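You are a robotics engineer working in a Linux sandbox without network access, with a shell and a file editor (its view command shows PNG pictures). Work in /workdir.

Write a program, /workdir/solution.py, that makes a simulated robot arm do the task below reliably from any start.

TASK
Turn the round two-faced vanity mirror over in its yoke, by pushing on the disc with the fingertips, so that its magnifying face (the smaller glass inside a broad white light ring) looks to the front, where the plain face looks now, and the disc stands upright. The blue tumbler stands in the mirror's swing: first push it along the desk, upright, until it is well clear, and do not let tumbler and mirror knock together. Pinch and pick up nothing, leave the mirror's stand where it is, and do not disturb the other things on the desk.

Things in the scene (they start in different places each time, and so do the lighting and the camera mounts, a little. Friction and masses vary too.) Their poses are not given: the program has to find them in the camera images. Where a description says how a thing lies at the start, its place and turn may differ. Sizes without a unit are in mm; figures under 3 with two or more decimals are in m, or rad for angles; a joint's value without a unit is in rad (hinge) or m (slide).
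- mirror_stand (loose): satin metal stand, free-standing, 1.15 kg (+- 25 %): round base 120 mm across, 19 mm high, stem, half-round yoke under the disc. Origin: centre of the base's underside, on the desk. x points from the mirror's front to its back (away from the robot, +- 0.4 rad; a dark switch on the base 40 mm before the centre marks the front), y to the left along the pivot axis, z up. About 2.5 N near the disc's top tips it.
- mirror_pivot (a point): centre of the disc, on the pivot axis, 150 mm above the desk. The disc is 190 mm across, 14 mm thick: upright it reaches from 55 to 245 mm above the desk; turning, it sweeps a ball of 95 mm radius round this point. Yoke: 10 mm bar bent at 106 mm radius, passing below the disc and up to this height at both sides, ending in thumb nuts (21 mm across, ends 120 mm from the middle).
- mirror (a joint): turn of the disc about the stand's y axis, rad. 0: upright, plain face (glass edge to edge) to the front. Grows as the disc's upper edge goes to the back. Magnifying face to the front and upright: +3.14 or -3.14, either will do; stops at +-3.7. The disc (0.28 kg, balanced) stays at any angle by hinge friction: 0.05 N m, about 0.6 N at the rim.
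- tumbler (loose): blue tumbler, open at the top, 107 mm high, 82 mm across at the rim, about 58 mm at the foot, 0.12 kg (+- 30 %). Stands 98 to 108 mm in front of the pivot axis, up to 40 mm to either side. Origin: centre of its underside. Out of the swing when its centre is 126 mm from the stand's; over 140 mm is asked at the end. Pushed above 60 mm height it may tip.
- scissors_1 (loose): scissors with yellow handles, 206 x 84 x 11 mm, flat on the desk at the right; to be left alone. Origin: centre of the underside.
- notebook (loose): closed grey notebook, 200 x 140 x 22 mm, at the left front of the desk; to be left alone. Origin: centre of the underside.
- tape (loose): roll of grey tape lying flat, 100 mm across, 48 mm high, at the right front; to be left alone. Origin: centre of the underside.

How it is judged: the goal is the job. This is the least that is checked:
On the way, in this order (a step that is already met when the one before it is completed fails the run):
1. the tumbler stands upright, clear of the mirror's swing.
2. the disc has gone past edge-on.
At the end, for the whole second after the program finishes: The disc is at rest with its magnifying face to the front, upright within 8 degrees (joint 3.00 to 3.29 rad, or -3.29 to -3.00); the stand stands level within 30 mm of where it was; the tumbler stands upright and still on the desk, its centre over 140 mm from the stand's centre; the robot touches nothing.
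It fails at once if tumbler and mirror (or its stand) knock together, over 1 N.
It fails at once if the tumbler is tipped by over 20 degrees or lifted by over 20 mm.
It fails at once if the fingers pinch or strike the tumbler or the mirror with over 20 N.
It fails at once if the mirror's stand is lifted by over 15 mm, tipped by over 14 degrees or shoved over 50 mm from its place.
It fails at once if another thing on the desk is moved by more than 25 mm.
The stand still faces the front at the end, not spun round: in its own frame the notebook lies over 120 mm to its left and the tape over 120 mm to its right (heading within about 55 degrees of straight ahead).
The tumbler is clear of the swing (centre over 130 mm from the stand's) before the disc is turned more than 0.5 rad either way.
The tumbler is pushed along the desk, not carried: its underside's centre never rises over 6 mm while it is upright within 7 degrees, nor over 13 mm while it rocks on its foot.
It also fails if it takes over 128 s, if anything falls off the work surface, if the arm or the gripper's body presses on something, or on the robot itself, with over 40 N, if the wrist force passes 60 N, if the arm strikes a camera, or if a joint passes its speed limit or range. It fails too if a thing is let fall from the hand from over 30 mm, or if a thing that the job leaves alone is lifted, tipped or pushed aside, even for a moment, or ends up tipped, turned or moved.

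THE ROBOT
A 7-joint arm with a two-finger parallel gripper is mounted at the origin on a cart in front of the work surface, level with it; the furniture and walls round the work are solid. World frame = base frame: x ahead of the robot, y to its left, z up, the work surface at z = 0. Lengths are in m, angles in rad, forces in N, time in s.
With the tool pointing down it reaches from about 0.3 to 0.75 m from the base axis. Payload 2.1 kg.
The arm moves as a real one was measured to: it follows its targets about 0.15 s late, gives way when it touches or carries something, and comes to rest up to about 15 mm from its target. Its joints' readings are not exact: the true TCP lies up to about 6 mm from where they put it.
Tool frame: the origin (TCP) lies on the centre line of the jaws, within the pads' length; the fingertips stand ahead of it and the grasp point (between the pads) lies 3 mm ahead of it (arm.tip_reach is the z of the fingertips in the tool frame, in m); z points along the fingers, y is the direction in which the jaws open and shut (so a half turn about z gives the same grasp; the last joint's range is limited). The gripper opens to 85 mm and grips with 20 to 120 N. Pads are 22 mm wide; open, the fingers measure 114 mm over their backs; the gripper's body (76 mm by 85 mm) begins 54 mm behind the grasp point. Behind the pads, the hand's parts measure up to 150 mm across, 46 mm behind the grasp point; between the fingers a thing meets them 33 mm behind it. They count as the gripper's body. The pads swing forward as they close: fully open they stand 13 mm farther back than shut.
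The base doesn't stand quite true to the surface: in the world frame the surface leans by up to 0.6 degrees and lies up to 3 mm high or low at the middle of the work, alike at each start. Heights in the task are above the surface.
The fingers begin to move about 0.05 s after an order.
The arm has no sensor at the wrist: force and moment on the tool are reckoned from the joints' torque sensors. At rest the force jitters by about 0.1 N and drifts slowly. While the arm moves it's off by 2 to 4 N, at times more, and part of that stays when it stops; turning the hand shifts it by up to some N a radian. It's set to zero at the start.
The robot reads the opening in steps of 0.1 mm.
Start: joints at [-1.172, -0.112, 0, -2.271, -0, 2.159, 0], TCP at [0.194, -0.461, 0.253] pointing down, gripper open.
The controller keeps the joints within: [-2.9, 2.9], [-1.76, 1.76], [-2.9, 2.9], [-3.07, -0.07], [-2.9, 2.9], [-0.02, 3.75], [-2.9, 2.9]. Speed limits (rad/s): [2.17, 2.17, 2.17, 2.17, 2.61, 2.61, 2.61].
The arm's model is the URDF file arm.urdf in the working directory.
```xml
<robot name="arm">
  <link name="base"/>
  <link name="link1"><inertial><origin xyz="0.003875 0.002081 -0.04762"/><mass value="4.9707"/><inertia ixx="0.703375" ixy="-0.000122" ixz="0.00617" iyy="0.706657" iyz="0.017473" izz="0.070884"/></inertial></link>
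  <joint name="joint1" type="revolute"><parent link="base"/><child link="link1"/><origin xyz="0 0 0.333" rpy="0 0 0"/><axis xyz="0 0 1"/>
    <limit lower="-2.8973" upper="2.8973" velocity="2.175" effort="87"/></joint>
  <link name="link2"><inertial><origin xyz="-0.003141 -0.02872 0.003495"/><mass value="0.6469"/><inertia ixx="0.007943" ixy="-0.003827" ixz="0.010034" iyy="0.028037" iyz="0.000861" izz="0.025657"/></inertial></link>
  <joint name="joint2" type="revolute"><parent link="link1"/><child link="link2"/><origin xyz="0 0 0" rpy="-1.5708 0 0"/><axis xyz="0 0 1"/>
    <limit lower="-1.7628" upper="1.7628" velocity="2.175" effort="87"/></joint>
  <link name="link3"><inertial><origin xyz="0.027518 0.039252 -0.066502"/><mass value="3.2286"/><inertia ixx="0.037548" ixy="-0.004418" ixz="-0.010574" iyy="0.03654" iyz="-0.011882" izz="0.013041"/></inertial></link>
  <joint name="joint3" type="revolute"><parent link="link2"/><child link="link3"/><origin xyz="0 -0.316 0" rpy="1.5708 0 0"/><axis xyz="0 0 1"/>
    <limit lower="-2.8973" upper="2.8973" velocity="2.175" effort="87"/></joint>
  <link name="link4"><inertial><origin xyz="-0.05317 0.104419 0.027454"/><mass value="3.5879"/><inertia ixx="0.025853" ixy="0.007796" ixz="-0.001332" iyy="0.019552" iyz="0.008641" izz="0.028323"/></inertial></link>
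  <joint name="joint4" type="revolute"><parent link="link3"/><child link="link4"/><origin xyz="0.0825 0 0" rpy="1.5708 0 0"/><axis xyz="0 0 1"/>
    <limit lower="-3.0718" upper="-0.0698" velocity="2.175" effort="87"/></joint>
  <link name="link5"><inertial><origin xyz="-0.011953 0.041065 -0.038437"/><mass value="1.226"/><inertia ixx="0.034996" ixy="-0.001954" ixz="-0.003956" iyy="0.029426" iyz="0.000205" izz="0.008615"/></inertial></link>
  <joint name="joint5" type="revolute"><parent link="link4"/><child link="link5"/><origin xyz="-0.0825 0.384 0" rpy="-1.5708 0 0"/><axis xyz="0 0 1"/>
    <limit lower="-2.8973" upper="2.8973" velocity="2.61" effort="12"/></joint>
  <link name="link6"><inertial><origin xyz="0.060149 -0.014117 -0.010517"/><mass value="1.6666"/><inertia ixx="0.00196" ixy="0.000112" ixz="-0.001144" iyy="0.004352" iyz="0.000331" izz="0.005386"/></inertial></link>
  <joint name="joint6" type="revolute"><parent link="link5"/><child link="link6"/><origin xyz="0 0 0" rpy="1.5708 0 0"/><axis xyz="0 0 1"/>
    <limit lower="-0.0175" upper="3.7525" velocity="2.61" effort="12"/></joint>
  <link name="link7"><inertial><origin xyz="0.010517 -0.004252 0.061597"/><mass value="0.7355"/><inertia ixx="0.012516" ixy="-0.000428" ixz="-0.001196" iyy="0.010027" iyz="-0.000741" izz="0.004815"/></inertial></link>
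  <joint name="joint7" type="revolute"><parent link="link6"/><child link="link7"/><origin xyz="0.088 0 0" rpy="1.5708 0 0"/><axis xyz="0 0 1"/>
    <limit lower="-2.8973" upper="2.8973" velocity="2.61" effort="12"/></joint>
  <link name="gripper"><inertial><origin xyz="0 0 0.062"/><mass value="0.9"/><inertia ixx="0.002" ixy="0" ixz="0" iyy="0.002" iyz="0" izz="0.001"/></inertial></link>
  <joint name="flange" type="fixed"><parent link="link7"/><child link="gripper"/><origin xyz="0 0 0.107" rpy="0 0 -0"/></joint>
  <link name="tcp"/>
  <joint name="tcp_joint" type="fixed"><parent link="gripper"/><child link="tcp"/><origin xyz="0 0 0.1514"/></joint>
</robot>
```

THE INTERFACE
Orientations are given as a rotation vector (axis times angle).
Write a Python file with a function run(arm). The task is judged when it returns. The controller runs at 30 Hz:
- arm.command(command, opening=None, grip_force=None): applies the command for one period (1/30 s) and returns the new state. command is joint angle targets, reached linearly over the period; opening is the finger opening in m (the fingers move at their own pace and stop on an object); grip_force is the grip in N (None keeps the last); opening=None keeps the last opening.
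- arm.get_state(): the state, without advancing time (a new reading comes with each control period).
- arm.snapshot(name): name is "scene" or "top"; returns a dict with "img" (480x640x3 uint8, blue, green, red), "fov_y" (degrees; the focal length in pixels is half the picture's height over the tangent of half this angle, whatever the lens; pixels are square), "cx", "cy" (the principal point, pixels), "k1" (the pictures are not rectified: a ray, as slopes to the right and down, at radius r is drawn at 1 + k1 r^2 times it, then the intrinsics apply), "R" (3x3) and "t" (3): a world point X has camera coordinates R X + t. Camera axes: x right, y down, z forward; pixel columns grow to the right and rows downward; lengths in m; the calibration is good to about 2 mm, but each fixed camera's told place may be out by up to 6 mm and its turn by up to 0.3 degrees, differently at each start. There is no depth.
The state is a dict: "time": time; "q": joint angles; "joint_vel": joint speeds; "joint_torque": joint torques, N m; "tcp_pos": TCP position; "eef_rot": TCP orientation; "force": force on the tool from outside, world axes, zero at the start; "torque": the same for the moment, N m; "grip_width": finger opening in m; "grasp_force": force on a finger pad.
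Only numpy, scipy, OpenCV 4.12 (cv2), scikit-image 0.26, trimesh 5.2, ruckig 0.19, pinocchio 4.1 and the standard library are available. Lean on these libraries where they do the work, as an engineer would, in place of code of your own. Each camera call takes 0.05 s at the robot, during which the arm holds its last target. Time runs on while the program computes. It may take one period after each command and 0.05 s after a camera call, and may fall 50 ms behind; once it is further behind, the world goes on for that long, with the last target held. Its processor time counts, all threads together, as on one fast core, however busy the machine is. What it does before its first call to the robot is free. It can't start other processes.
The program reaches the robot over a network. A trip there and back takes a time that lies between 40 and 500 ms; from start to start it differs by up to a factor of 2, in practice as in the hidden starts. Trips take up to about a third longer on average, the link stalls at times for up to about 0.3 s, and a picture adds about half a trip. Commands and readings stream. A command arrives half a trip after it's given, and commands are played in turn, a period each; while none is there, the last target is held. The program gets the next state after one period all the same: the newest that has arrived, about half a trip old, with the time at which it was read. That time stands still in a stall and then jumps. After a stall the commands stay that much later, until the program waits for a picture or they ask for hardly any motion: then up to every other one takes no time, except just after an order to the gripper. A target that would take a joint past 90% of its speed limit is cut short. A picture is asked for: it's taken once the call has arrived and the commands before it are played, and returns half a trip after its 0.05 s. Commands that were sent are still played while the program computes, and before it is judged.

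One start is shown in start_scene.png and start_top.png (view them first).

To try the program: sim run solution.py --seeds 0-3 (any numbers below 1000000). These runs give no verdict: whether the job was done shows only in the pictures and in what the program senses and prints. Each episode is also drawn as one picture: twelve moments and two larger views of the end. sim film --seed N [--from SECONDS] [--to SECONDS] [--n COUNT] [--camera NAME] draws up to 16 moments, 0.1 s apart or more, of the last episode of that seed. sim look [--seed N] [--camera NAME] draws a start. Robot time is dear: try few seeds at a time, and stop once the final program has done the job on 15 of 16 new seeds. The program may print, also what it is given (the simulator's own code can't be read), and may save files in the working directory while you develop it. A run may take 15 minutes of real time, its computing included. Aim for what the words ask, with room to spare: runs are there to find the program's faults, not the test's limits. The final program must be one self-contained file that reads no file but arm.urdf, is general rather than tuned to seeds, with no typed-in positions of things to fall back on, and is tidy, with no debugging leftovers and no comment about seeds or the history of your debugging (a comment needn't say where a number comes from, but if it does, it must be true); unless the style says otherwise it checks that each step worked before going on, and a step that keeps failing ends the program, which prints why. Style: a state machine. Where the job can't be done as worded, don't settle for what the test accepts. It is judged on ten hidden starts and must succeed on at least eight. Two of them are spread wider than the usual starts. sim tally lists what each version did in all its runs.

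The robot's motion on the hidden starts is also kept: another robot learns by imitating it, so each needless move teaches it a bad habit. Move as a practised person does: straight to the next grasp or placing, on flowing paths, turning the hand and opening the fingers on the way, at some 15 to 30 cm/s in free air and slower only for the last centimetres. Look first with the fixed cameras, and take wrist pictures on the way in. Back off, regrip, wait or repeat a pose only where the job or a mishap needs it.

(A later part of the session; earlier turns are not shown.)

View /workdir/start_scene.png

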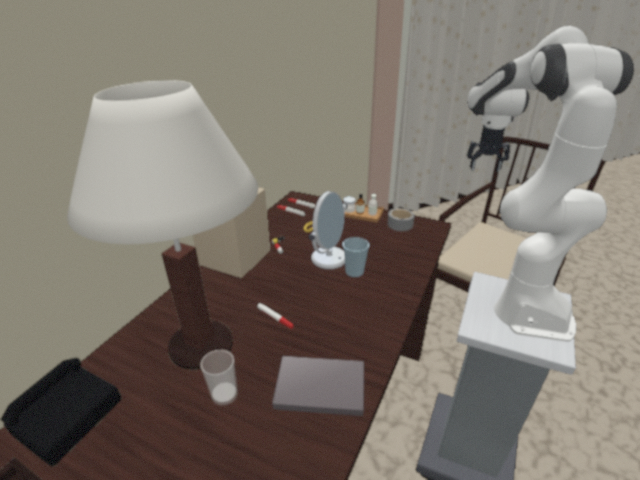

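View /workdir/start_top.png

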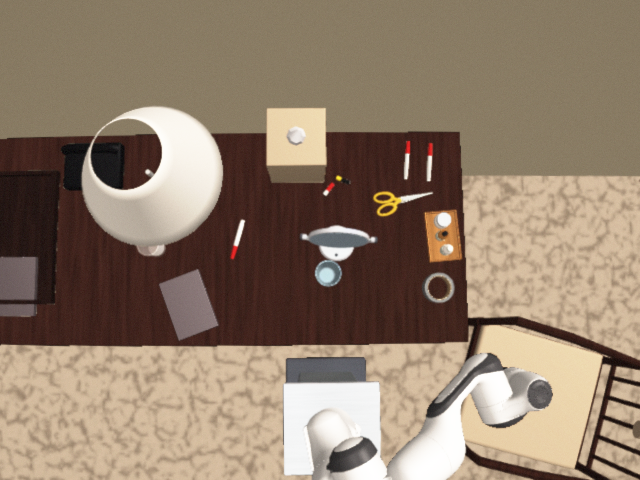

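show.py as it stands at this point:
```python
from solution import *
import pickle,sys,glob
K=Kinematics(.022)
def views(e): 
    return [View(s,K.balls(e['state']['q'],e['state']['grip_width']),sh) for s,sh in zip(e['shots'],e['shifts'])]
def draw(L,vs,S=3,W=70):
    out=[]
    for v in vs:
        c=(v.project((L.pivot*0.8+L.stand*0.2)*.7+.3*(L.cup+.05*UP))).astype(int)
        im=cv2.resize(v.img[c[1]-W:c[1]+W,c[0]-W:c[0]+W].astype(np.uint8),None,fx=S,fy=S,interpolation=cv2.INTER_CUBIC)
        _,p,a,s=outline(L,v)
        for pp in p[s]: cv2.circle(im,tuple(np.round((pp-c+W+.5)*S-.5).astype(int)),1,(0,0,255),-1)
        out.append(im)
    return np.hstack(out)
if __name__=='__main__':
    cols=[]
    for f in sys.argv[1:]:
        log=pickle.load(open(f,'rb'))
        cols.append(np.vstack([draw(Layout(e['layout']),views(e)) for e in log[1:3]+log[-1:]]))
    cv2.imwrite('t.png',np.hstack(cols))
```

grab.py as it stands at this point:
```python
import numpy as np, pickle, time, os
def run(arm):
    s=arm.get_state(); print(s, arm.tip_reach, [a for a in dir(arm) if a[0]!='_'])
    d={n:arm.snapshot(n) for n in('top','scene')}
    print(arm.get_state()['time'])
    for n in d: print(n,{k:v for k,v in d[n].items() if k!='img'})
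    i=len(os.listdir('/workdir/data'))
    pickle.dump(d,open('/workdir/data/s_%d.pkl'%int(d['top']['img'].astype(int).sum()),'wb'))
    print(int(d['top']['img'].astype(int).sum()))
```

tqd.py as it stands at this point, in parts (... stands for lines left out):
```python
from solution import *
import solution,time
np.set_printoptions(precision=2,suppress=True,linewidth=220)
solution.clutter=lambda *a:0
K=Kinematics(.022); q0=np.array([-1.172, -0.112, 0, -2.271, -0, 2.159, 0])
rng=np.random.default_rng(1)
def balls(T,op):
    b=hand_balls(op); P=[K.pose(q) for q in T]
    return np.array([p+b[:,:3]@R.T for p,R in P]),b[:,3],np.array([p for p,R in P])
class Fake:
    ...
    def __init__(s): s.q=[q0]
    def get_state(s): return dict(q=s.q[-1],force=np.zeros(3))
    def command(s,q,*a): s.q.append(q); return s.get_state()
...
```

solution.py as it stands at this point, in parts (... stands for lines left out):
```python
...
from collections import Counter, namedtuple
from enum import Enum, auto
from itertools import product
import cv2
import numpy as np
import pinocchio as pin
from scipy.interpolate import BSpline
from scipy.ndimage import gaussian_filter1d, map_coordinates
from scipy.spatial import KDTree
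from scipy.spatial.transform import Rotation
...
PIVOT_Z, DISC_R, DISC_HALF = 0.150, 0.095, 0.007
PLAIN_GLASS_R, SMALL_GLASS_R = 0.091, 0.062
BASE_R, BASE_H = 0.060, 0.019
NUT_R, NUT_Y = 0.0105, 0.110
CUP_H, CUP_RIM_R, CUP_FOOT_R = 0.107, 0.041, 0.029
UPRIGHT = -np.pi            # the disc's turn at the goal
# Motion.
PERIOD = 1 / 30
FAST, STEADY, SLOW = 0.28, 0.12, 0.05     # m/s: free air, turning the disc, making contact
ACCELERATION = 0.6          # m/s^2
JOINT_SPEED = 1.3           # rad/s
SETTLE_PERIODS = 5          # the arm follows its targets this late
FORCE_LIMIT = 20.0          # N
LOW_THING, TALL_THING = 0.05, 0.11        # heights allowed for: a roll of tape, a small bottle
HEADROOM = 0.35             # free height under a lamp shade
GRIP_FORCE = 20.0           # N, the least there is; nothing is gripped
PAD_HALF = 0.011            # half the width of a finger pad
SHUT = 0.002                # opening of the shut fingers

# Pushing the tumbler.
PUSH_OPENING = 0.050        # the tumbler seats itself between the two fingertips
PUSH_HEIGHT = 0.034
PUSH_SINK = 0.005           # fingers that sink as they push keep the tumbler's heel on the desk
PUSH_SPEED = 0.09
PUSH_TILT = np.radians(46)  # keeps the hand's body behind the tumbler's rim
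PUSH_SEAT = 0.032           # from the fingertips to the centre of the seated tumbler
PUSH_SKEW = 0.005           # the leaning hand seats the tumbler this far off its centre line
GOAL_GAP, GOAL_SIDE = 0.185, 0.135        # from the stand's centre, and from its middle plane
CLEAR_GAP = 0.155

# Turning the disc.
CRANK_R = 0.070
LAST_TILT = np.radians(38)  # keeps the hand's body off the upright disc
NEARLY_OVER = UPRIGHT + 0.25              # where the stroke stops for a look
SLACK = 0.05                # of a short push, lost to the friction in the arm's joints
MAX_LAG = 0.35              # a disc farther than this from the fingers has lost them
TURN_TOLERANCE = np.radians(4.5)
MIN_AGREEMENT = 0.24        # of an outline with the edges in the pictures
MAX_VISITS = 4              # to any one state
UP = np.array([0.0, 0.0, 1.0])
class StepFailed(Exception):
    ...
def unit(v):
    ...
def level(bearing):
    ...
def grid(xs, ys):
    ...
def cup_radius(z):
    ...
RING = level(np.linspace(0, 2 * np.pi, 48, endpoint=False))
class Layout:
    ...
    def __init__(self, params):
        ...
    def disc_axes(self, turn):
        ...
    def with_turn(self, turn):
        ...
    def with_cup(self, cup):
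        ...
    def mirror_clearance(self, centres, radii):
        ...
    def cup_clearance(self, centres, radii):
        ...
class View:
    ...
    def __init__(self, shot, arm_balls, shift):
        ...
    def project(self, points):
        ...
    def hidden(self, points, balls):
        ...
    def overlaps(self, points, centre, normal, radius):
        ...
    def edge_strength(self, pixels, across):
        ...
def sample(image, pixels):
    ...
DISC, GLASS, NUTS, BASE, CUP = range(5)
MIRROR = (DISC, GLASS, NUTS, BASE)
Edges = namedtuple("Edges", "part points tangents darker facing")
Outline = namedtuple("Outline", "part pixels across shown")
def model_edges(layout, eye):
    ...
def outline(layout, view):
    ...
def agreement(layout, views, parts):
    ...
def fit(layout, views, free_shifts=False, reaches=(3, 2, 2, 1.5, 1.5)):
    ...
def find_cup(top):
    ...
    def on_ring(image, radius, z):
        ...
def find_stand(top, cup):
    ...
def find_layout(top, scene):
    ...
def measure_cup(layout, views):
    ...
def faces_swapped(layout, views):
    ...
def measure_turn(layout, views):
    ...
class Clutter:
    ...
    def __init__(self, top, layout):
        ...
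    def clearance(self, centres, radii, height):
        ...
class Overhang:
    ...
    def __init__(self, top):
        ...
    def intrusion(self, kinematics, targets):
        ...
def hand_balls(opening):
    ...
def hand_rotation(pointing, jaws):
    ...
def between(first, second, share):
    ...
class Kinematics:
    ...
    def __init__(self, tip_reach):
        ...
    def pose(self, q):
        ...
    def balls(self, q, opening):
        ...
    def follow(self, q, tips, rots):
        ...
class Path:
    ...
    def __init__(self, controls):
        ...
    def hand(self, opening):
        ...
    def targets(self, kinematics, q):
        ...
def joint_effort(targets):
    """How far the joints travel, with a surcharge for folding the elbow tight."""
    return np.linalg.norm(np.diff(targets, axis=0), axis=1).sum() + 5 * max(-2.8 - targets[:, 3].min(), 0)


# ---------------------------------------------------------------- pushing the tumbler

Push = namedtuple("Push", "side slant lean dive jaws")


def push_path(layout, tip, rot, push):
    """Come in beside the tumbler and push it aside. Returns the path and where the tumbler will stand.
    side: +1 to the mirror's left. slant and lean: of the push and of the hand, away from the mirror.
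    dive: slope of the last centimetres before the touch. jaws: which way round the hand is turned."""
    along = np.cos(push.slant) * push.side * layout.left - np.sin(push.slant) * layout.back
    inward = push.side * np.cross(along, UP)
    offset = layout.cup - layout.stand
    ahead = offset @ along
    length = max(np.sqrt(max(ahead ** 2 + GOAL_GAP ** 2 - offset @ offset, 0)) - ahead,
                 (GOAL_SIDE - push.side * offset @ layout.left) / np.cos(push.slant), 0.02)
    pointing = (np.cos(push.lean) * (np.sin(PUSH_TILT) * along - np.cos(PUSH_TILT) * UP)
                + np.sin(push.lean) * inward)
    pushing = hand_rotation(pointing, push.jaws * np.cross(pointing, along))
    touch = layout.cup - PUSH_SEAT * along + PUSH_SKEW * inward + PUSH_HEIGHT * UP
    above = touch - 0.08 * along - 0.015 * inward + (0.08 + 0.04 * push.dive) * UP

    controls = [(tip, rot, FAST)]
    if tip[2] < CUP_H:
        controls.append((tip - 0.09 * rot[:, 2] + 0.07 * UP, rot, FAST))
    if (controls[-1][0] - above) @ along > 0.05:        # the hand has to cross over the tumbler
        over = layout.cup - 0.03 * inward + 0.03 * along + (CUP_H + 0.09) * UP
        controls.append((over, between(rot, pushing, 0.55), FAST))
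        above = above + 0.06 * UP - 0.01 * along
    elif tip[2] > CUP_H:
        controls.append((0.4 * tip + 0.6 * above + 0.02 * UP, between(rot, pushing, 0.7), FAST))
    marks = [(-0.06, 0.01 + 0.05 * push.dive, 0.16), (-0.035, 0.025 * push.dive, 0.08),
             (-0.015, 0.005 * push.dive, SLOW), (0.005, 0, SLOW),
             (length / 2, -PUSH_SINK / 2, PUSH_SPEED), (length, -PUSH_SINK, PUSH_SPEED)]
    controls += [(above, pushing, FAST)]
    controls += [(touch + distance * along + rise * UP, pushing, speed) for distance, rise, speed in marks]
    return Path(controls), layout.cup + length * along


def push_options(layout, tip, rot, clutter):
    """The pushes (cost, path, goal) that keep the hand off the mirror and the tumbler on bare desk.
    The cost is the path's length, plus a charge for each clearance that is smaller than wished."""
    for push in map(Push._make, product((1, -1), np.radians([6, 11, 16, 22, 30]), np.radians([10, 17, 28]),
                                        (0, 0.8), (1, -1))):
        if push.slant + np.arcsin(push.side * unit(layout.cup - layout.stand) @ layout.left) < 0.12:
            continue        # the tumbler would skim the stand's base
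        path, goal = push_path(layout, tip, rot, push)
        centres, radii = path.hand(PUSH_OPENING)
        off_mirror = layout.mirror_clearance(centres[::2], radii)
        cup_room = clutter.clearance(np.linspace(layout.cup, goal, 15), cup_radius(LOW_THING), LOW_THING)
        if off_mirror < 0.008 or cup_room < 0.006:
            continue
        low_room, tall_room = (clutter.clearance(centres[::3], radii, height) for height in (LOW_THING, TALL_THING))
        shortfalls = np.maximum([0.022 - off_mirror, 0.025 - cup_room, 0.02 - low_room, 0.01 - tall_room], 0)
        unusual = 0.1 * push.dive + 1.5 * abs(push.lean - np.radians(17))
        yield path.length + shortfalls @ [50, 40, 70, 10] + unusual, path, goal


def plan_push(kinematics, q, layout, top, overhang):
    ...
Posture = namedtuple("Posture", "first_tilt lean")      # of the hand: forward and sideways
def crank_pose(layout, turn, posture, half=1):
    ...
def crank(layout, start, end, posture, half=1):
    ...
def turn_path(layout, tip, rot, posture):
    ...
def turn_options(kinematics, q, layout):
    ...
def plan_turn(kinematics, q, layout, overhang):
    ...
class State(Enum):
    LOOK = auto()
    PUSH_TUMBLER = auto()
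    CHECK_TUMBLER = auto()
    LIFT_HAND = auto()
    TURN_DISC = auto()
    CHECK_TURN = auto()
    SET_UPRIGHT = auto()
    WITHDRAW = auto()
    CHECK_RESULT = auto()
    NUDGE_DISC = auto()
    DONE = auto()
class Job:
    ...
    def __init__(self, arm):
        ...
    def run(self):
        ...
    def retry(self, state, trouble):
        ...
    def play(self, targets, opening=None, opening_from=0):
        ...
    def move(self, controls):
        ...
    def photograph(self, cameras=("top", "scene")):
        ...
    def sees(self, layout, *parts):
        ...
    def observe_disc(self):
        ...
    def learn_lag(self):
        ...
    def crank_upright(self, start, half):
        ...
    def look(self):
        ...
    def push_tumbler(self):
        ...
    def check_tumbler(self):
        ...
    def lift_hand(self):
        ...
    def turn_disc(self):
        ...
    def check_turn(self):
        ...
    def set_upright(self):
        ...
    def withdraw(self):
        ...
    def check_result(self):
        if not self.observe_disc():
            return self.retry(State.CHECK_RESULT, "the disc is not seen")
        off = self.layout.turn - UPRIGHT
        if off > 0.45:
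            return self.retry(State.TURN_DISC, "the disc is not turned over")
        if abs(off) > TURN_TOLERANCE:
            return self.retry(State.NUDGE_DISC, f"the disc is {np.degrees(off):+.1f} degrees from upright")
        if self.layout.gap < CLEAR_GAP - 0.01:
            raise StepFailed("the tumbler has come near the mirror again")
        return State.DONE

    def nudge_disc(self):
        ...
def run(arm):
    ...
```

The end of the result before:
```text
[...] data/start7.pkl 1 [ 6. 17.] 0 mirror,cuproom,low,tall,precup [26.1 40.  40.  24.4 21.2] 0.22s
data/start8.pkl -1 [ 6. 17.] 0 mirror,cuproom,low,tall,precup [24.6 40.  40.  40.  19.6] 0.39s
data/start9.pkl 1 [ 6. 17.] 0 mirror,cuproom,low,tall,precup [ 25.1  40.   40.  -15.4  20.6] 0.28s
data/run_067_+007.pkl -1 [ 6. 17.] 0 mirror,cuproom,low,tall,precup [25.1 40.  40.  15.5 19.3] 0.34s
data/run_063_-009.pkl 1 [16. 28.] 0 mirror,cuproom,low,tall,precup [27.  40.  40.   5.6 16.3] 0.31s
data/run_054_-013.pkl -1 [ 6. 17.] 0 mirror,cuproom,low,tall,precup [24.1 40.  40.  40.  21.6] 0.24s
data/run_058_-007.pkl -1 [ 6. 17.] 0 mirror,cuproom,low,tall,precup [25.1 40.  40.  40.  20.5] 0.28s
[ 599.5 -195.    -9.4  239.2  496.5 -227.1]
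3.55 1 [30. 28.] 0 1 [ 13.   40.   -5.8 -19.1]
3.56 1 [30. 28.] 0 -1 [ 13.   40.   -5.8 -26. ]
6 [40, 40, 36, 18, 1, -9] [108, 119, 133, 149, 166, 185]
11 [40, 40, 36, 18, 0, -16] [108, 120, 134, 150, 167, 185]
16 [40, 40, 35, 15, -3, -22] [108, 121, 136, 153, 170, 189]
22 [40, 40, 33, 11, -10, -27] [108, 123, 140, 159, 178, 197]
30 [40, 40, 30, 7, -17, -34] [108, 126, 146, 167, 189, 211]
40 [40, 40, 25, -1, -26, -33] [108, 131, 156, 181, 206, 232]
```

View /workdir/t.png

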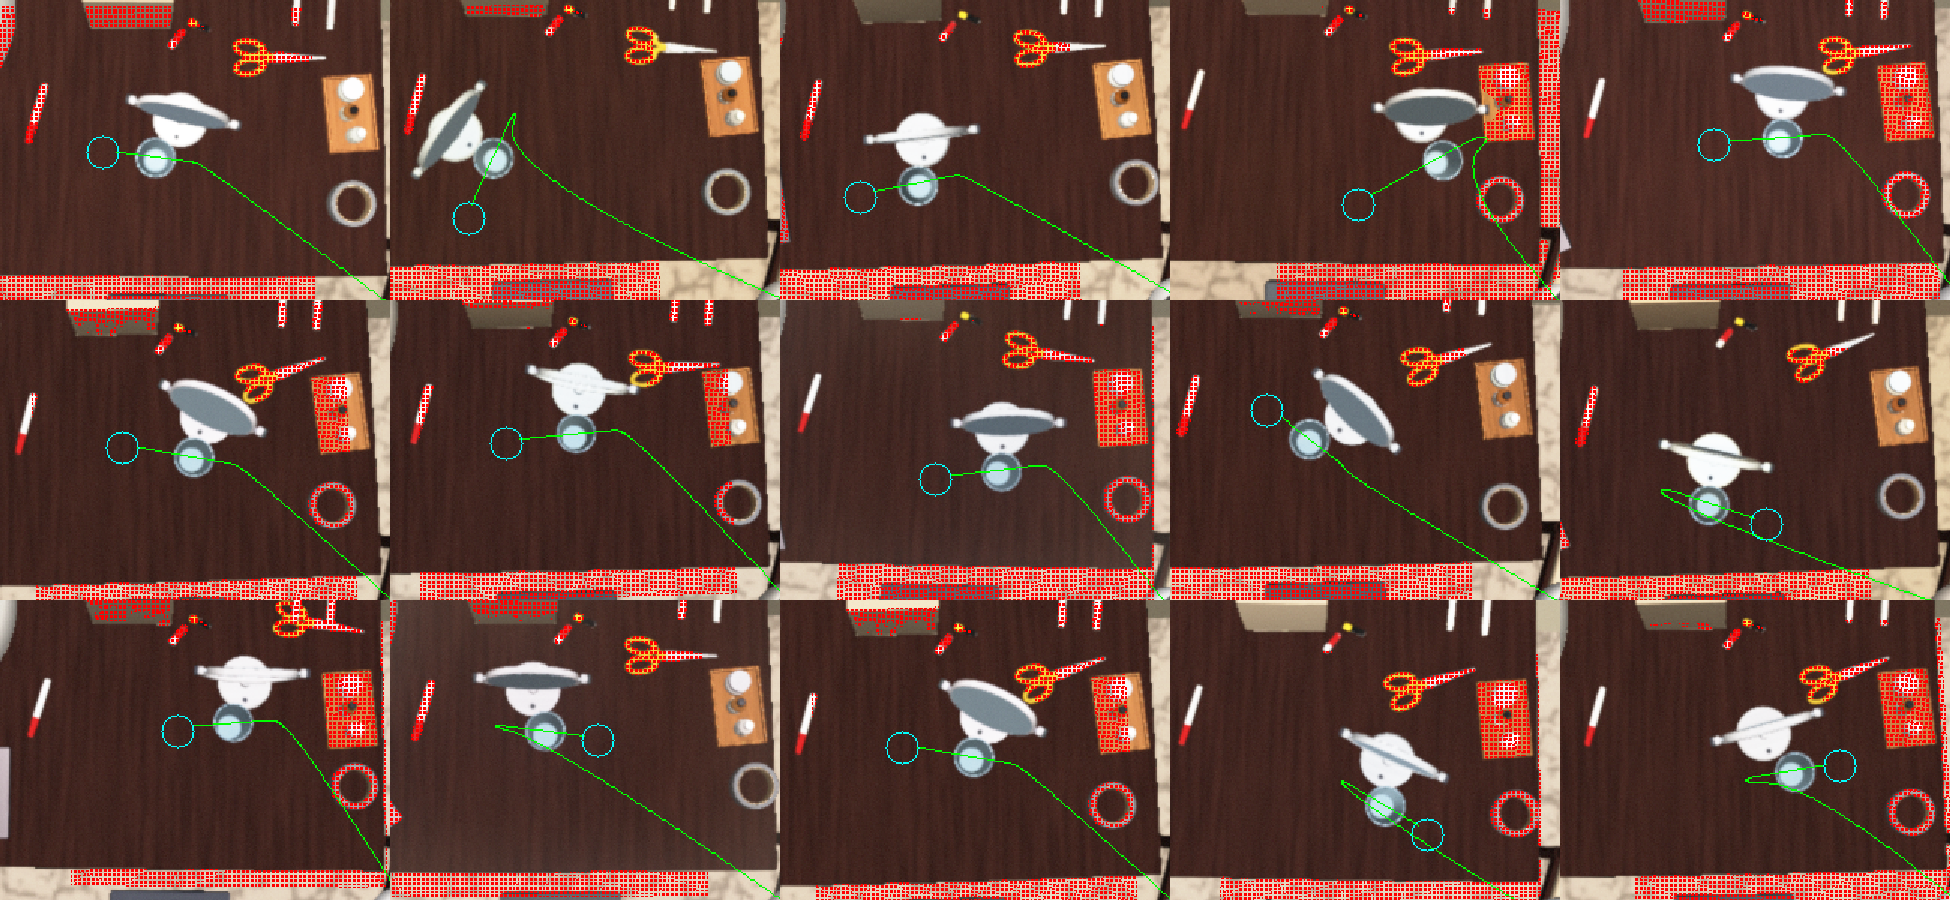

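```bash
cd /workdir; python - <<'E'
s=open('solution.py').read()
def rep(a,b):
    global s
    assert s.count(a)==1,a
    s=s.replace(a,b)
rep('"side slant lean dive jaws"','"side slant gap lean dive jaws"')
rep("    dive: slope of the last centimetres before the touch. jaws: which way round the hand is turned.\"\"\"","    gap: from the stand at the end. dive: slope of the way in. jaws: which way round the hand is turned.\"\"\"")
rep("GOAL_GAP ** 2","push.gap ** 2")
rep("(GOAL_SIDE - push.side","(push.gap - 0.05 - push.side")
rep("GOAL_GAP, GOAL_SIDE = 0.185, 0.135        # from the stand's centre, and from its middle plane\nCLEAR_GAP = 0.155\n","PUSH_LEAN = np.radians(17)  # keeps the hand's knuckles off the disc\nGOAL_GAP, TIGHT_GAP = 0.185, 0.162        # of tumbler and stand, centre to centre\nCLEAR_GAP = 0.150\n")
a=s.index("    for push in map(Push._make"); b=s.index("        path, goal = push_path(layout, tip, rot, push)")
s=s[:a]+'''    bearing = np.arcsin(unit(layout.cup - layout.stand) @ layout.left)
    for side, more_slant, *rest in product((1, -1), np.radians([0, 5, 12]), (GOAL_GAP, TIGHT_GAP),
                                           PUSH_LEAN + np.radians([0, 5, 11]), (0, 0.6), (1, -1)):
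        least_slant = max(0.14 - side * bearing, 0.0)       # with less the tumbler would skim the base
        push = Push(side, least_slant + more_slant, *rest)
'''+s[b:]
rep("unusual = 0.1 * push.dive + 1.5 * abs(push.lean - np.radians(17))","unusual = 0.15 * push.dive + 3 * (push.lean - PUSH_LEAN) + 15 * (GOAL_GAP - push.gap)")
rep("@ [50, 40, 70, 10]","@ [50, 40, 70, 6]")
rep("CLEAR_GAP - 0.01","CLEAR_GAP - 0.005")
open('solution.py','w').write(s)
t=open('tc.py').read()
t=t[:t.index("for sl in")].replace("p.dive,","p.dive,p.gap,")
open('tc.py','w').write(t)
E
OMP_NUM_THREADS=1 python tc.py
```

```text
data/start0.pkl 1 [ 5. 17.] 0 0.185 mirror,cuproom,low,tall,precup [24.9 40.  40.  40.  19.1] 0.39s
data/start1.pkl 1 [10.7 17. ] 0 0.185 mirror,cuproom,low,tall,precup [26.9 40.  40.  40.  19.6] 0.62s
data/start2.pkl 1 [ 5. 17.] 0 0.185 mirror,cuproom,low,tall,precup [25.  40.  40.  40.  20.4] 0.44s
data/start215.pkl -1 [ 0. 17.] 0 0.162 mirror,cuproom,low,tall,precup [26.1  8.  40.  40.  21.2] 0.40s
data/start3.pkl 1 [15.5 17. ] 0 0.185 mirror,cuproom,low,tall,precup [21.6 40.  40.  -2.  20.8] 0.39s
data/start4.pkl 1 [13.5 17. ] 0 0.185 mirror,cuproom,low,tall,precup [17.4 40.  40.  -0.4 21.4] 0.49s
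data/start5.pkl 1 [13. 17.] 0 0.185 mirror,cuproom,low,tall,precup [28.5 40.  40.  40.  21.6] 0.40s
data/start6.pkl 1 [ 6.4 17. ] 0 0.185 mirror,cuproom,low,tall,precup [ 24.3  40.   40.  -18.2  19.6] 0.55s
data/start7.pkl 1 [ 5. 17.] 0 0.185 mirror,cuproom,low,tall,precup [26.3 40.  40.  21.2 19.7] 0.55s
data/start8.pkl 1 [12.7 17. ] 0 0.185 mirror,cuproom,low,tall,precup [20.6 40.  40.  23.9 19.7] 0.58s
data/start9.pkl 1 [ 0. 17.] 0 0.185 mirror,cuproom,low,tall,precup [26.1 40.  40.  -9.5 20.8] 0.65s
data/run_067_+007.pkl -1 [ 5. 17.] 0 0.185 mirror,cuproom,low,tall,precup [25.3 40.  40.  15.4 21.9] 0.45s
data/run_063_-009.pkl 1 [13.5 17. ] 0 0.185 mirror,cuproom,low,tall,precup [17.4 40.  40.  -0.4 21.4] 0.51s
data/run_054_-013.pkl -1 [ 5. 17.] 0 0.185 mirror,cuproom,low,tall,precup [24.1 40.  40.  40.  20.1] 0.44s
data/run_058_-007.pkl -1 [ 5. 17.] 0 0.185 mirror,cuproom,low,tall,precup [25.2 40.  40.  40.  19.6] 0.49s
[ 599.5 -195.    -9.4  239.2  496.5 -227.1]
1.73 -1 [ 0. 17.] 0 0.162 1 [26.1  8.  40.  40. ]
1.78 -1 [ 0. 17.] 0 0.162 -1 [26.1  8.  40.  40. ]
1.82 -1 [ 0. 17.] 0.6 0.162 1 [26.4  8.  40.  40. ]
1.87 -1 [ 0. 17.] 0.6 0.162 -1 [26.4  8.  40.  40. ]
2.00 -1 [ 0. 22.] 0 0.162 1 [29.6  8.  40.  40. ]
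2.04 -1 [ 0. 22.] 0 0.162 -1 [29.6  8.  40.  40. ]
2.09 -1 [ 0. 22.] 0.6 0.162 1 [30.  8. 40. 40.]
2.14 -1 [ 0. 22.] 0.6 0.162 -1 [30.  8. 40. 40.]
2.31 -1 [ 0. 28.] 0 0.162 1 [33.6  8.  40.  40. ]
2.36 -1 [ 0. 28.] 0 0.162 -1 [33.6  8.  40.  40. ]
2.40 -1 [ 0. 28.] 0.6 0.162 1 [33.9  8.  40.  40. ]
2.45 -1 [ 0. 28.] 0.6 0.162 -1 [33.9  8.  40.  40. ]
2.92 1 [25.9 22. ] 0 0.185 -1 [ 13.6  40.    0.8 -24. ]
2.96 1 [25.9 22. ] 0 0.185 1 [ 13.6  40.    0.9 -18.8]
3.10 1 [25.9 22. ] 0.6 0.185 1 [ 10.7  40.    1.4 -19.2]
3.11 1 [25.9 22. ] 0.6 0.185 -1 [ 10.7  40.    1.4 -24.1]
```

```bash
cd /workdir; sed -i 's/TIGHT_GAP = 0.185, 0.162/TIGHT_GAP = 0.185, 0.158/; s/^CLEAR_GAP = 0.150/CLEAR_GAP = 0.149/; s/side \* bearing, 0.0)       #/side * bearing, -0.07)     #/; s/CLEAR_GAP - 0.005/CLEAR_GAP - 0.004/' solution.py; OMP_NUM_THREADS=1 python tc.py | head -19; cat solution.py wrap.py > dev.py; sim run dev.py --seeds 215,9 | grep -v drawn; sim tally | tail -1
```

```text
data/start0.pkl 1 [ 8. 17.] 0 0.185 mirror,cuproom,low,tall,precup [24.5 40.  40.  40.  22.1] 0.42s
data/start1.pkl 1 [10.7 17. ] 0 0.185 mirror,cuproom,low,tall,precup [26.9 40.  40.  40.  19.6] 0.85s
data/start2.pkl 1 [10.2 17. ] 0 0.185 mirror,cuproom,low,tall,precup [21.7 40.  40.  40.  19.3] 0.41s
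data/start215.pkl -1 [-4. 17.] 0 0.158 mirror,cuproom,low,tall,precup [26.6 13.9 40.  40.  21. ] 0.39s
data/start3.pkl 1 [15.5 17. ] 0 0.185 mirror,cuproom,low,tall,precup [21.6 40.  40.  -2.  20.8] 0.40s
data/start4.pkl 1 [13.5 17. ] 0 0.185 mirror,cuproom,low,tall,precup [17.4 40.  40.  -0.4 21.4] 0.47s
data/start5.pkl 1 [13. 17.] 0 0.185 mirror,cuproom,low,tall,precup [28.5 40.  40.  40.  21.6] 0.34s
data/start6.pkl 1 [ 6.4 17. ] 0 0.185 mirror,cuproom,low,tall,precup [ 24.3  40.   40.  -18.2  19.6] 0.50s
data/start7.pkl 1 [ 8. 17.] 0 0.185 mirror,cuproom,low,tall,precup [23.  40.  40.  28.8 19.4] 0.49s
data/start8.pkl 1 [12.7 17. ] 0 0.185 mirror,cuproom,low,tall,precup [20.6 40.  40.  23.9 19.7] 0.66s
data/start9.pkl 1 [ 1. 17.] 0 0.185 mirror,cuproom,low,tall,precup [25.9 40.  40.  -9.7 22. ] 0.82s
data/run_067_+007.pkl -1 [ 8. 17.] 0 0.185 mirror,cuproom,low,tall,precup [24.9 40.  40.  14.8 21.3] 0.68s
data/run_063_-009.pkl 1 [13.5 17. ] 0 0.185 mirror,cuproom,low,tall,precup [17.4 40.  40.  -0.4 21.4] 0.82s
data/run_054_-013.pkl -1 [ 8. 17.] 0 0.185 mirror,cuproom,low,tall,precup [22.  40.  40.  40.  19.8] 0.47s
data/run_058_-007.pkl -1 [ 8. 17.] 0 0.185 mirror,cuproom,low,tall,precup [24.8 40.  40.  40.  19.3] 0.68s
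[ 599.5 -195.    -9.4  239.2  496.5 -227.1]
1.55 -1 [-4. 17.] 0 0.158 1 [26.6 13.9 40.  40. ]
1.61 -1 [-4. 17.] 0 0.158 -1 [26.6 13.9 40.  40. ]
1.64 -1 [-4. 17.] 0.6 0.158 1 [26.8 13.9 40.  40. ]
seed 215: ran (20.51 s, 2.28 s of it while the program computed)
  peaks (forces smoothed over 0.04 s; joint_speed as a share of its limit): {'wrist_N': 1.67, 'joint_speed': 0.5}
  printed:
      1.9 look [ 0.6   -0.195 -0.009  0.239  0.496 -0.227]  agr 0.44 0.47 err [ 0.  0. -0.]
      8.1 check_tumbler [ 0.599 -0.195 -0.007  0.246  0.488 -0.314] d [ -0.4   0.5   0.2   0.4 -13.9   5.5] agr 0.70 0.59 err [-5.1 -0.5 -0. ]
          inward err -13.9
     15.7 check_turn [ 0.599 -0.195 -0.006 -2.727  0.488 -0.314] d [-0.  -0.1  0.1  9.5  0.2  0.2] agr 0.45 0.33 err [-5.7  0.7 -4.2]
     19.1 check_result [ 0.599 -0.195 -0.011 -3.152  0.487 -0.311] d [-0.5 -0.2 -0.3 -0.6 -1.5  2.7] agr 0.33 0.18 err [ 4.  -4.4 -3.5]
    Done: the disc is -0.6 degrees from upright, the tumbler 161 mm from the stand.
seed 9: ran (18.26 s, 2.35 s of it while the program computed)
  peaks (forces smoothed over 0.04 s; joint_speed as a share of its limit): {'wrist_N': 1.61, 'joint_speed': 0.36}
  printed:
      1.4 look [ 0.695 -0.148 -0.021 -0.225  0.593 -0.113]  agr 0.34 0.46 err [-0.  0. -0.]
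      7.6 check_tumbler [ 0.695 -0.148 -0.02  -0.232  0.594  0.005] d [-0.1  0.4  0.  -0.4  0.2 -1.8] agr 0.52 0.63 err [ 1.3  0.7 -4.4]
          inward err 0.3
     13.8 check_turn [ 0.694 -0.149 -0.012 -2.755  0.592  0.005] d [-0.4 -0.6  0.5  7.8 -1.7 -0. ] agr 0.45 0.56 err [-6.6  1.5 -5.1]
     16.8 check_result [ 0.694 -0.148 -0.022 -3.146  0.592  0.005] d [-0.2  0.5 -0.5 -0.3 -0.2 -0. ] agr 0.39 0.56 err [ 4.3  0.1 -1.4]
    Done: the disc is -0.3 degrees from upright, the tumbler 184 mm from the stand.
2 run
The program as it stands hasn't run.
```

```bash
cd /workdir; sim tally | tail -2; cat > tb.py <<'E'
from show import *
import solution
from scipy.optimize import least_squares
np.set_printoptions(precision=3,suppress=True,linewidth=220)
q0=np.array([-1.172, -0.112, 0, -2.271, -0, 2.159, 0])
d=pickle.load(open('data/start1.pkl','rb')); top,sc=vs=[View(d[n],K.balls(q0,.085),(0,0)) for n in('top','scene')]; L1=find_layout(*vs)
B=[]
for a,b,r in (((453.5,237.5),(375.5,196.5),.018),((446.5,223),(362.5,196),.016),((447,207.5),(351,200.5),.024)):
    p=least_squares(lambda p:np.r_[top.project(p)-a,sc.project(p)-b],[.6,-.35,.08]); B.append([*p.x,r]); print(p.x,p.fun)
C=Clutter(top,L1.with_cup(L1.cup)); 
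C0=Clutter(top,Layout([.562,.228,.932,.06,.55,-.15])); P=C0.places.data; C.places=KDTree(P[P[:,1]<0.0]); solution.Clutter=lambda *a:C
O=Overhang(top); rng=np.random.default_rng(0)
for i in range(40):
    st=np.array([rng.uniform(.58,.72),rng.uniform(-.21,-.12),0]); h=np.arctan2(st[1],st[0])+rng.uniform(-.6,.6); y0=rng.uniform(-.04,.04)
    L=Layout([*st[:2],h,0.1,*(st-.103*level(h)+y0*level(h+np.pi/2))[:2]])
    try: T,g=plan_push(K,q0,L,top,O)
    except StepFailed as e: print(st[:2],round(h,2),round(y0,3),e); continue
    b=hand_balls(.05); c=np.array([K.pose(q)[0]+b[:,:3]@K.pose(q)[1].T for q in T])
    cl=min((np.hypot(np.maximum(np.linalg.norm(c[...,:2]-x[:2],axis=-1)-x[3],0),np.maximum(c[...,2]-x[2],0))-b[:,3]).min() for x in np.array(B))
    o=np.array([cl,C.clearance(c,b[:,3],.05),C.clearance(np.linspace(L.cup,g,15),.035,.05),L.mirror_clearance(c,b[:,3])])
    if o.min()<.015: print(st[:2],round(h,2),round(y0,3),np.sign((g-st)@L.left),'bottle,low,cup,mirror',o)
E
OMP_NUM_THREADS=1 python tb.py
```

```text
version 12, dev.py: 2 runs, on seeds 9,215; peak wrist force 2 N, highest fall 0 mm, largest shift of a thing to be left alone 0 mm
The program as it stands hasn't run.
[ 0.582 -0.383  0.082] [-0.092 -0.298  0.383  0.037]
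[ 0.628 -0.362  0.084] [-0.107 -0.321  0.415  0.043]
[ 0.682 -0.375  0.048] [ 0.009  0.025 -0.033 -0.004]
[ 0.7   -0.207] -0.01 -0.026 1.0 bottle,low,cup,mirror [-0.018 -0.013  0.04   0.025]
[ 0.666 -0.175] 0.34 0.038 1.0 bottle,low,cup,mirror [0.015 0.019 0.04  0.028]
[ 0.676 -0.151] 0.01 -0.009 1.0 bottle,low,cup,mirror [0.012 0.026 0.04  0.022]
[ 0.667 -0.12 ] 0.36 -0.003 1.0 bottle,low,cup,mirror [0.008 0.024 0.04  0.026]
[ 0.681 -0.209] 0.01 0.001 1.0 bottle,low,cup,mirror [-0.002  0.005  0.04   0.026]
[ 0.71  -0.204] 0.13 -0.035 there is no free way to push the tumbler
[ 0.628 -0.171] 0.29 0.005 1.0 bottle,low,cup,mirror [0.012 0.013 0.04  0.026]
[ 0.616 -0.188] 0.17 -0.022 1.0 bottle,low,cup,mirror [-0.006  0.009  0.04   0.011]
[ 0.695 -0.154] 0.33 -0.01 there is no free way to push the tumbler
[ 0.657 -0.157] 0.18 -0.028 -1.0 bottle,low,cup,mirror [0.098 0.04  0.01  0.025]
[ 0.712 -0.199] 0.17 -0.035 there is no free way to push the tumbler
```

```bash
cd /workdir; sed -i 's/LOW_THING, TALL_THING = 0.05, 0.11/LOW_THING, TALL_THING = 0.05, 0.09/; s/@ \[50, 40, 70, 6\]/@ [50, 40, 70, 20]/' solution.py; OMP_NUM_THREADS=1 python tb.py | tail -n +4;  OMP_NUM_THREADS=1 python tc.py | head -15
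sed -i 's/solution.clutter=lambda \*a:0/solution.Clutter=lambda *a:type("C",(),{"clearance":lambda *a:.04})()/; s/range(60)/range(120)/; s/h=az+rel/h=np.clip(az+rel,-.96,.96)/' tqd.py; OMP_NUM_THREADS=1 python tqd.py
```

```text
[ 0.7   -0.207] -0.01 -0.026 1.0 bottle,low,cup,mirror [-0.018 -0.013  0.04   0.025]
[ 0.666 -0.175] 0.34 0.038 1.0 bottle,low,cup,mirror [0.015 0.019 0.04  0.028]
[ 0.676 -0.151] 0.01 -0.009 1.0 bottle,low,cup,mirror [0.012 0.026 0.04  0.022]
[ 0.667 -0.12 ] 0.36 -0.003 1.0 bottle,low,cup,mirror [0.008 0.024 0.04  0.026]
[ 0.681 -0.209] 0.01 0.001 1.0 bottle,low,cup,mirror [-0.002  0.005  0.04   0.026]
[ 0.71  -0.204] 0.13 -0.035 there is no free way to push the tumbler
[ 0.628 -0.171] 0.29 0.005 1.0 bottle,low,cup,mirror [0.012 0.013 0.04  0.026]
[ 0.616 -0.188] 0.17 -0.022 1.0 bottle,low,cup,mirror [-0.006  0.009  0.04   0.011]
[ 0.695 -0.154] 0.33 -0.01 there is no free way to push the tumbler
[ 0.657 -0.157] 0.18 -0.028 -1.0 bottle,low,cup,mirror [0.098 0.04  0.01  0.025]
[ 0.712 -0.199] 0.17 -0.035 there is no free way to push the tumbler
data/start0.pkl 1 [ 8. 17.] 0 0.185 mirror,cuproom,low,tall,precup [24.5 40.  40.  40.  22.1] 0.45s
data/start1.pkl 1 [10.7 17. ] 0 0.185 mirror,cuproom,low,tall,precup [26.9 40.  40.  40.  19.6] 1.04s
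data/start2.pkl 1 [10.2 17. ] 0 0.185 mirror,cuproom,low,tall,precup [21.7 40.  40.  40.  19.3] 0.67s
data/start215.pkl -1 [-4. 17.] 0 0.158 mirror,cuproom,low,tall,precup [26.6 13.9 40.  40.  21. ] 0.65s
data/start3.pkl 1 [10.5 17. ] 0 0.185 mirror,cuproom,low,tall,precup [27.8 40.  40.  -9.4 20.3] 0.56s
data/start4.pkl 1 [13.5 17. ] 0 0.185 mirror,cuproom,low,tall,precup [17.4 40.  40.  -0.4 21.4] 0.44s
data/start5.pkl 1 [13. 17.] 0 0.185 mirror,cuproom,low,tall,precup [28.5 40.  40.  40.  21.6] 0.40s
data/start6.pkl 1 [ 1.4 17. ] 0.6 0.185 mirror,cuproom,low,tall,precup [ 24.8  40.   40.  -10.2  18.6] 0.43s
data/start7.pkl 1 [ 8. 17.] 0 0.185 mirror,cuproom,low,tall,precup [23.  40.  40.  28.8 19.4] 0.47s
data/start8.pkl 1 [12.7 17. ] 0 0.185 mirror,cuproom,low,tall,precup [20.6 40.  40.  23.9 19.7] 0.59s
data/start9.pkl 1 [ 1. 17.] 0 0.185 mirror,cuproom,low,tall,precup [25.9 40.  40.  -9.7 22. ] 0.75s
data/run_067_+007.pkl -1 [ 8. 17.] 0 0.185 mirror,cuproom,low,tall,precup [24.9 40.  40.  14.8 21.3] 0.88s
data/run_063_-009.pkl 1 [13.5 17. ] 0 0.185 mirror,cuproom,low,tall,precup [17.4 40.  40.  -0.4 21.4] 0.67s
data/run_054_-013.pkl -1 [ 8. 17.] 0 0.185 mirror,cuproom,low,tall,precup [22.  40.  40.  40.  19.8] 0.79s
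data/run_060_-019.pkl -1 [-4. 17.] 0 0.158 mirror,cuproom,low,tall,precup [26.6 13.9 40.  40.  21. ] 0.60s
[ 0.73  0.35  0.61 -0.03 -0.03] push [-1.17 -0.11  0.   -2.27  0.    2.16  0.  ] there is no free way to push the tumbler None
[ 0.72  0.36  0.65  0.01 -0.28] [24.3  24.47 13.89 40.55 19.55  5.74  7.47  1.32 -2.76]
[ 0.7   0.34  0.72 -0.01 -0.23] [24.57 23.33 13.9  39.78 19.57  5.67  8.68  1.31 -2.74]
[ 0.66  0.28  0.65 -0.03  0.17] [26.03 25.22 13.89 39.64 19.53  4.95  8.59  1.39 -2.76]
119
[17.22 23.3  10.64 21.65 15.34  1.81  3.16  0.86 -2.92]
[24.91 24.26 13.89 36.01 19.21  2.64  4.2   1.3  -2.58]
[28.83 25.24 13.9  40.55 19.67  5.74  8.68  1.61 -2.27]
```

```bash
cd /workdir; awk 'length>120' solution.py; sim run solution.py --seeds 300-307 | grep -v -e drawn -e printed; sim tally | tail -1
```

```text
seed 300: ran (18.88 s, 1.62 s of it while the program computed)
  peaks (forces smoothed over 0.04 s; joint_speed as a share of its limit): {'wrist_N': 1.77, 'joint_speed': 0.5}
    Done: the disc is +0.9 degrees from upright, the tumbler 187 mm from the stand.
seed 301: ran (18.55 s, 2.09 s of it while the program computed)
  peaks (forces smoothed over 0.04 s; joint_speed as a share of its limit): {'wrist_N': 1.68, 'joint_speed': 0.39}
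    Done: the disc is +1.2 degrees from upright, the tumbler 184 mm from the stand.
seed 302: ran (18.42 s, 1.76 s of it while the program computed)
  peaks (forces smoothed over 0.04 s; joint_speed as a share of its limit): {'wrist_N': 1.52, 'joint_speed': 0.44}
    Done: the disc is +0.0 degrees from upright, the tumbler 203 mm from the stand.
seed 303: ran (19.62 s, 1.93 s of it while the program computed)
  peaks (forces smoothed over 0.04 s; joint_speed as a share of its limit): {'wrist_N': 1.64, 'joint_speed': 0.42}
    Done: the disc is -0.8 degrees from upright, the tumbler 187 mm from the stand.
seed 304: ran (19.75 s, 1.84 s of it while the program computed)
  peaks (forces smoothed over 0.04 s; joint_speed as a share of its limit): {'wrist_N': 2.62, 'joint_speed': 0.5}
    Done: the disc is +0.0 degrees from upright, the tumbler 186 mm from the stand.
seed 305: ran (18.62 s, 1.88 s of it while the program computed)
  peaks (forces smoothed over 0.04 s; joint_speed as a share of its limit): {'wrist_N': 1.82, 'joint_speed': 0.59}
    Done: the disc is -0.2 degrees from upright, the tumbler 190 mm from the stand.
seed 306: ran (19.05 s, 1.8 s of it while the program computed)
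  peaks (forces smoothed over 0.04 s; joint_speed as a share of its limit): {'wrist_N': 1.83, 'joint_speed': 0.46}
    Done: the disc is +0.6 degrees from upright, the tumbler 184 mm from the stand.
seed 307: ran (3.47 s, 1.43 s of it while the program computed)
  peaks (forces smoothed over 0.04 s; joint_speed as a share of its limit): {'wrist_N': 0.06, 'joint_speed': 0.0}
    Stopped at PUSH_TUMBLER: there is no free way to push the tumbler.
8 run
version 13, solution.py as it stands: 8 runs, on seeds 300-307; peak wrist force 3 N, highest fall 0 mm, largest shift of a thing to be left alone 0 mm
```

```bash
cd /workdir; sim run grab.py --seeds 307 >/dev/null; mv data/s_*.pkl data/start307.pkl; cat > td.py <<'E'
from show import *
import solution
np.set_printoptions(precision=1,suppress=True,linewidth=220)
q0=np.array([-1.172, -0.112, 0, -2.271, -0, 2.159, 0])
sh=pickle.load(open('data/start307.pkl','rb')).values(); vs=[View(s,K.balls(q0,.085),(0,0)) for s in sh]; L=find_layout(*vs); C=Clutter(vs[0],L); print(L.params*1e3)
pp=solution.push_path
def pp2(L,t,r,p):
    path,g=pp(L,t,r,p); c,rr=path.hand(.05)
    if p.dive==0 and p.gap>.17 and p.lean<.33:
        T=path.targets(K,q0)
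        print(p.side,np.degrees([p.slant]),p.jaws,1e3*np.array([L.mirror_clearance(c,rr),C.clearance(np.linspace(L.cup,g,15),.035,.05),C.clearance(c,rr,.05)]),None if T is None else (T[-1],any(turn_options(K,T[-1],L.with_cup(g)))))
    return path,g
solution.push_path=pp2
list(push_options(L,*K.pose(q0),C))
im=vs[0].img.astype(np.uint8).copy()
for u in vs[0].project(np.column_stack([C.places.data,np.zeros(C.places.n)])).round().astype(int): im[u[1],u[0]]=(0,0,255)
cv2.imwrite('t.png',cv2.resize(im[140:360,180:500],None,fx=4,fy=4,interpolation=cv2.INTER_NEAREST))
E
python td.py
```

View /workdir/t.png

```text
[487.8  20.5 633.3 -82.4 420.2 -65.1]
1 [23.4] 1 [ 11.3 -34.2   1.7] None
1 [23.4] -1 [ 11.3 -34.2   1.7] (array([-0.6,  0.3,  0.3, -2.5,  0.4,  2. , -0.3]), True)
1 [28.4] 1 [  1.4 -33.4  -9.1] None
1 [28.4] -1 [  1.4 -33.4  -9.1] (array([-0.6,  0.3,  0.2, -2.5,  0.4,  2. , -0.3]), True)
1 [35.4] 1 [-13.2 -34.6 -12.6] None
1 [35.4] -1 [-13.2 -34.6 -12.6] (array([-0.5,  0.3,  0.2, -2.5,  0.3,  2. , -0.4]), True)
-1 [-4.] 1 [27.7 40.   4.1] None
-1 [-4.] -1 [27.7 40.   4.2] None
-1 [1.] 1 [27.  40.   8.6] None
-1 [1.] -1 [27.  40.   8.6] None
-1 [8.] 1 [25.6 40.  11.9] None
-1 [8.] -1 [25.6 40.  12. ] None
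```

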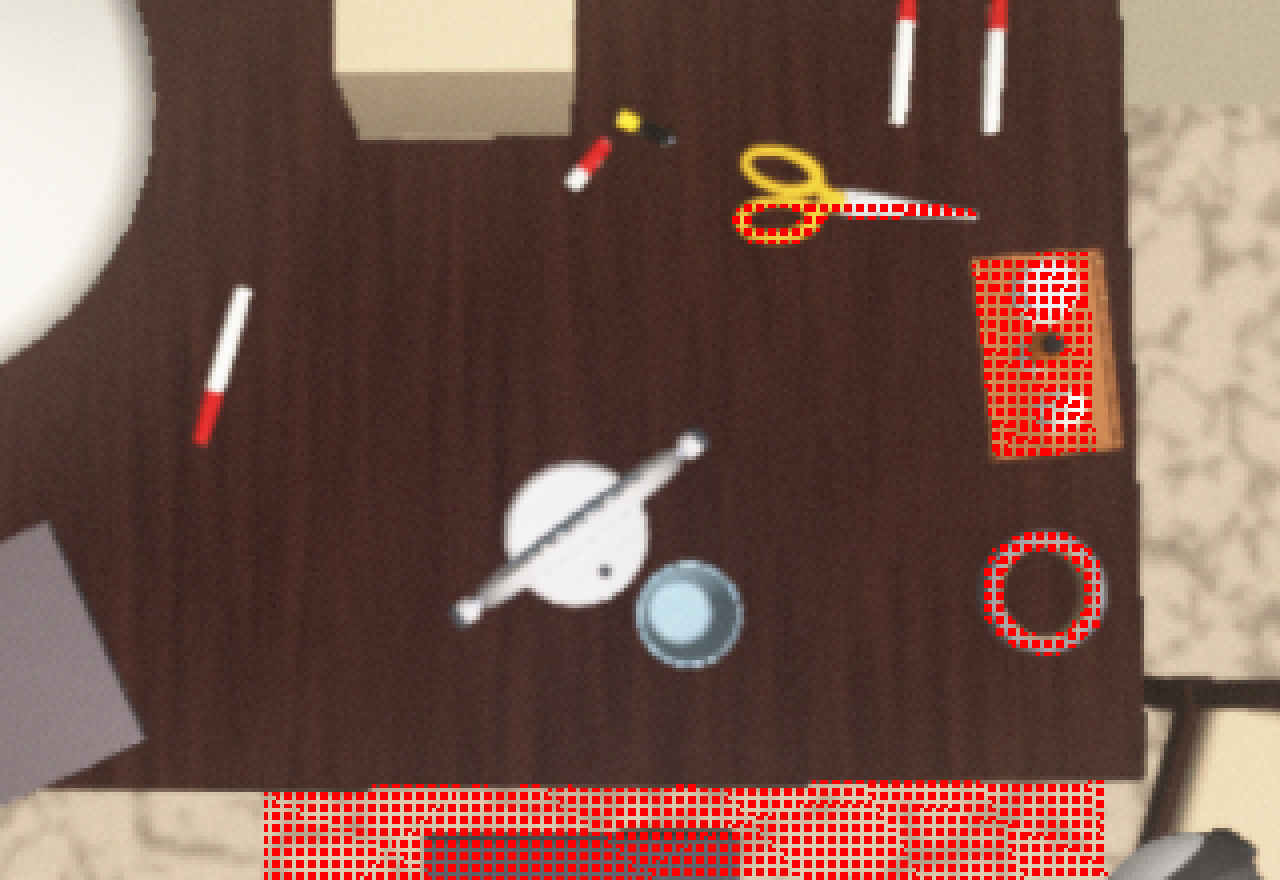

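```bash
cd /workdir; cat > te.py <<'E'
from show import *
np.set_printoptions(precision=2,suppress=True,linewidth=220)
q0=np.array([-1.172, -0.112, 0, -2.271, -0, 2.159, 0])
L=Layout(np.array([487.8,20.5,633.3,-82.4,420.2,-65.1])/1e3)
K.half_range=K.half_range+.5
for jaws in (1,-1):
  for lean,dive in((.3,0),(.3,.6),(.15,.6)):
    p,g=push_path(L,*K.pose(q0),Push(-1,.14,.185,lean,dive,jaws)); J=K.follow(q0,p.tips,p.rots)
    print(jaws,lean,dive,None if J is None else (J.min(0),J.max(0)))
    if J is not None and lean==.3 and dive==0:
        for t,q in zip(p.tips[::16],J[::16]): K.pose(q); print('    ',t,q,K.data.oMi[5].translation)
E
python te.py
```

```text
1 0.3 0 (array([-1.91, -1.26,  0.  , -3.18, -0.32,  2.16,  0.  ]), array([-0.48, -0.11,  2.  , -2.27,  0.27,  3.96,  2.28]))
     [ 0.19 -0.46  0.23] [-1.17 -0.11  0.   -2.27  0.    2.16  0.  ] [ 0.16 -0.38  0.51]
     [ 0.23 -0.41  0.23] [-1.12 -0.26  0.04 -2.46  0.05  2.27  0.07] [ 0.17 -0.31  0.5 ]
     [ 0.26 -0.35  0.22] [-1.05 -0.4   0.09 -2.63  0.12  2.37  0.15] [ 0.18 -0.25  0.49]
     [ 0.29 -0.29  0.21] [-0.95 -0.53  0.15 -2.78  0.18  2.47  0.25] [ 0.19 -0.19  0.47]
     [ 0.32 -0.24  0.21] [-0.82 -0.64  0.22 -2.91  0.23  2.58  0.4 ] [ 0.19 -0.12  0.45]
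     [ 0.34 -0.18  0.2 ] [-0.68 -0.72  0.32 -3.01  0.26  2.7   0.6 ] [ 0.19 -0.07  0.43]
     [ 0.36 -0.12  0.19] [-0.56 -0.76  0.49 -3.09  0.26  2.83  0.86] [ 0.18 -0.01  0.4 ]
     [ 0.38 -0.06  0.18] [-0.49 -0.78  0.74 -3.14  0.22  2.94  1.21] [0.17 0.03 0.37]
     [ 0.37 -0.    0.16] [-0.49 -0.83  1.12 -3.18  0.18  3.03  1.64] [0.15 0.08 0.33]
     [0.37 0.02 0.1 ] [-0.77 -0.83  1.62 -3.14  0.08  3.21  2.05] [0.15 0.09 0.28]
     [0.39 0.01 0.04] [-1.2  -0.96  1.97 -3.05 -0.04  3.47  2.26] [0.17 0.07 0.24]
     [ 0.42 -0.05  0.03] [-1.51 -1.1   2.   -2.98 -0.18  3.71  2.27] [0.2  0.01 0.23]
     [ 0.45 -0.1   0.03] [-1.79 -1.21  1.99 -2.89 -0.28  3.89  2.24] [ 0.23 -0.05  0.22]
1 0.3 0.6 (array([-1.91, -1.25,  0.  , -3.17, -0.32,  2.16,  0.  ]), array([-0.41, -0.11,  2.  , -2.27,  0.27,  3.96,  2.26]))
1 0.15 0.6 (array([-1.85, -1.08,  0.  , -3.06, -0.37,  2.16,  0.  ]), array([-0.47, -0.11,  1.94, -2.27,  0.16,  3.63,  2.1 ]))
-1 0.3 0 (array([-1.82, -1.55,  0.  , -3.06, -1.18,  2.16, -0.52]), array([-0.38, -0.11,  1.87, -2.27,  0.  ,  4.07,  0.  ]))
     [ 0.19 -0.46  0.23] [-1.17 -0.11  0.   -2.27  0.    2.16  0.  ] [ 0.16 -0.38  0.51]
     [ 0.22 -0.41  0.23] [-1.11 -0.24  0.07 -2.43 -0.08  2.24 -0.02] [ 0.19 -0.31  0.5 ]
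     [ 0.25 -0.36  0.22] [-1.03 -0.35  0.15 -2.57 -0.16  2.3  -0.04] [ 0.21 -0.25  0.49]
     [ 0.28 -0.31  0.22] [-0.94 -0.45  0.24 -2.68 -0.24  2.36 -0.06] [ 0.23 -0.18  0.48]
     [ 0.31 -0.25  0.21] [-0.83 -0.52  0.34 -2.77 -0.32  2.4  -0.08] [ 0.24 -0.12  0.46]
     [ 0.33 -0.2   0.2 ] [-0.72 -0.57  0.45 -2.83 -0.39  2.44 -0.11] [ 0.25 -0.06  0.45]
     [ 0.35 -0.15  0.2 ] [-0.62 -0.6   0.55 -2.88 -0.48  2.47 -0.15] [ 0.25 -0.01  0.43]
     [ 0.37 -0.09  0.19] [-0.52 -0.61  0.65 -2.91 -0.58  2.52 -0.21] [0.24 0.04 0.41]
     [ 0.38 -0.04  0.18] [-0.43 -0.63  0.74 -2.96 -0.7   2.59 -0.3 ] [0.22 0.07 0.4 ]
     [0.37 0.   0.15] [-0.39 -0.66  0.83 -3.05 -0.88  2.75 -0.39] [0.19 0.08 0.37]
     [0.37 0.02 0.1 ] [-0.81 -0.78  1.29 -3.02 -1.17  3.11 -0.18] [0.2  0.08 0.33]
     [0.39 0.01 0.04] [-1.16 -1.22  1.75 -2.96 -0.9   3.56 -0.14] [0.22 0.07 0.28]
     [ 0.42 -0.05  0.03] [-1.42 -1.42  1.84 -2.92 -0.71  3.84 -0.3 ] [0.24 0.01 0.26]
     [ 0.45 -0.1   0.03] [-1.69 -1.52  1.87 -2.84 -0.59  4.01 -0.46] [ 0.26 -0.05  0.25]
-1 0.3 0.6 (array([-1.83, -1.52,  0.  , -3.08, -1.1 ,  2.16, -0.56]), array([-0.29, -0.11,  1.88, -2.27,  0.  ,  4.06,  0.  ]))
-1 0.15 0.6 None
```

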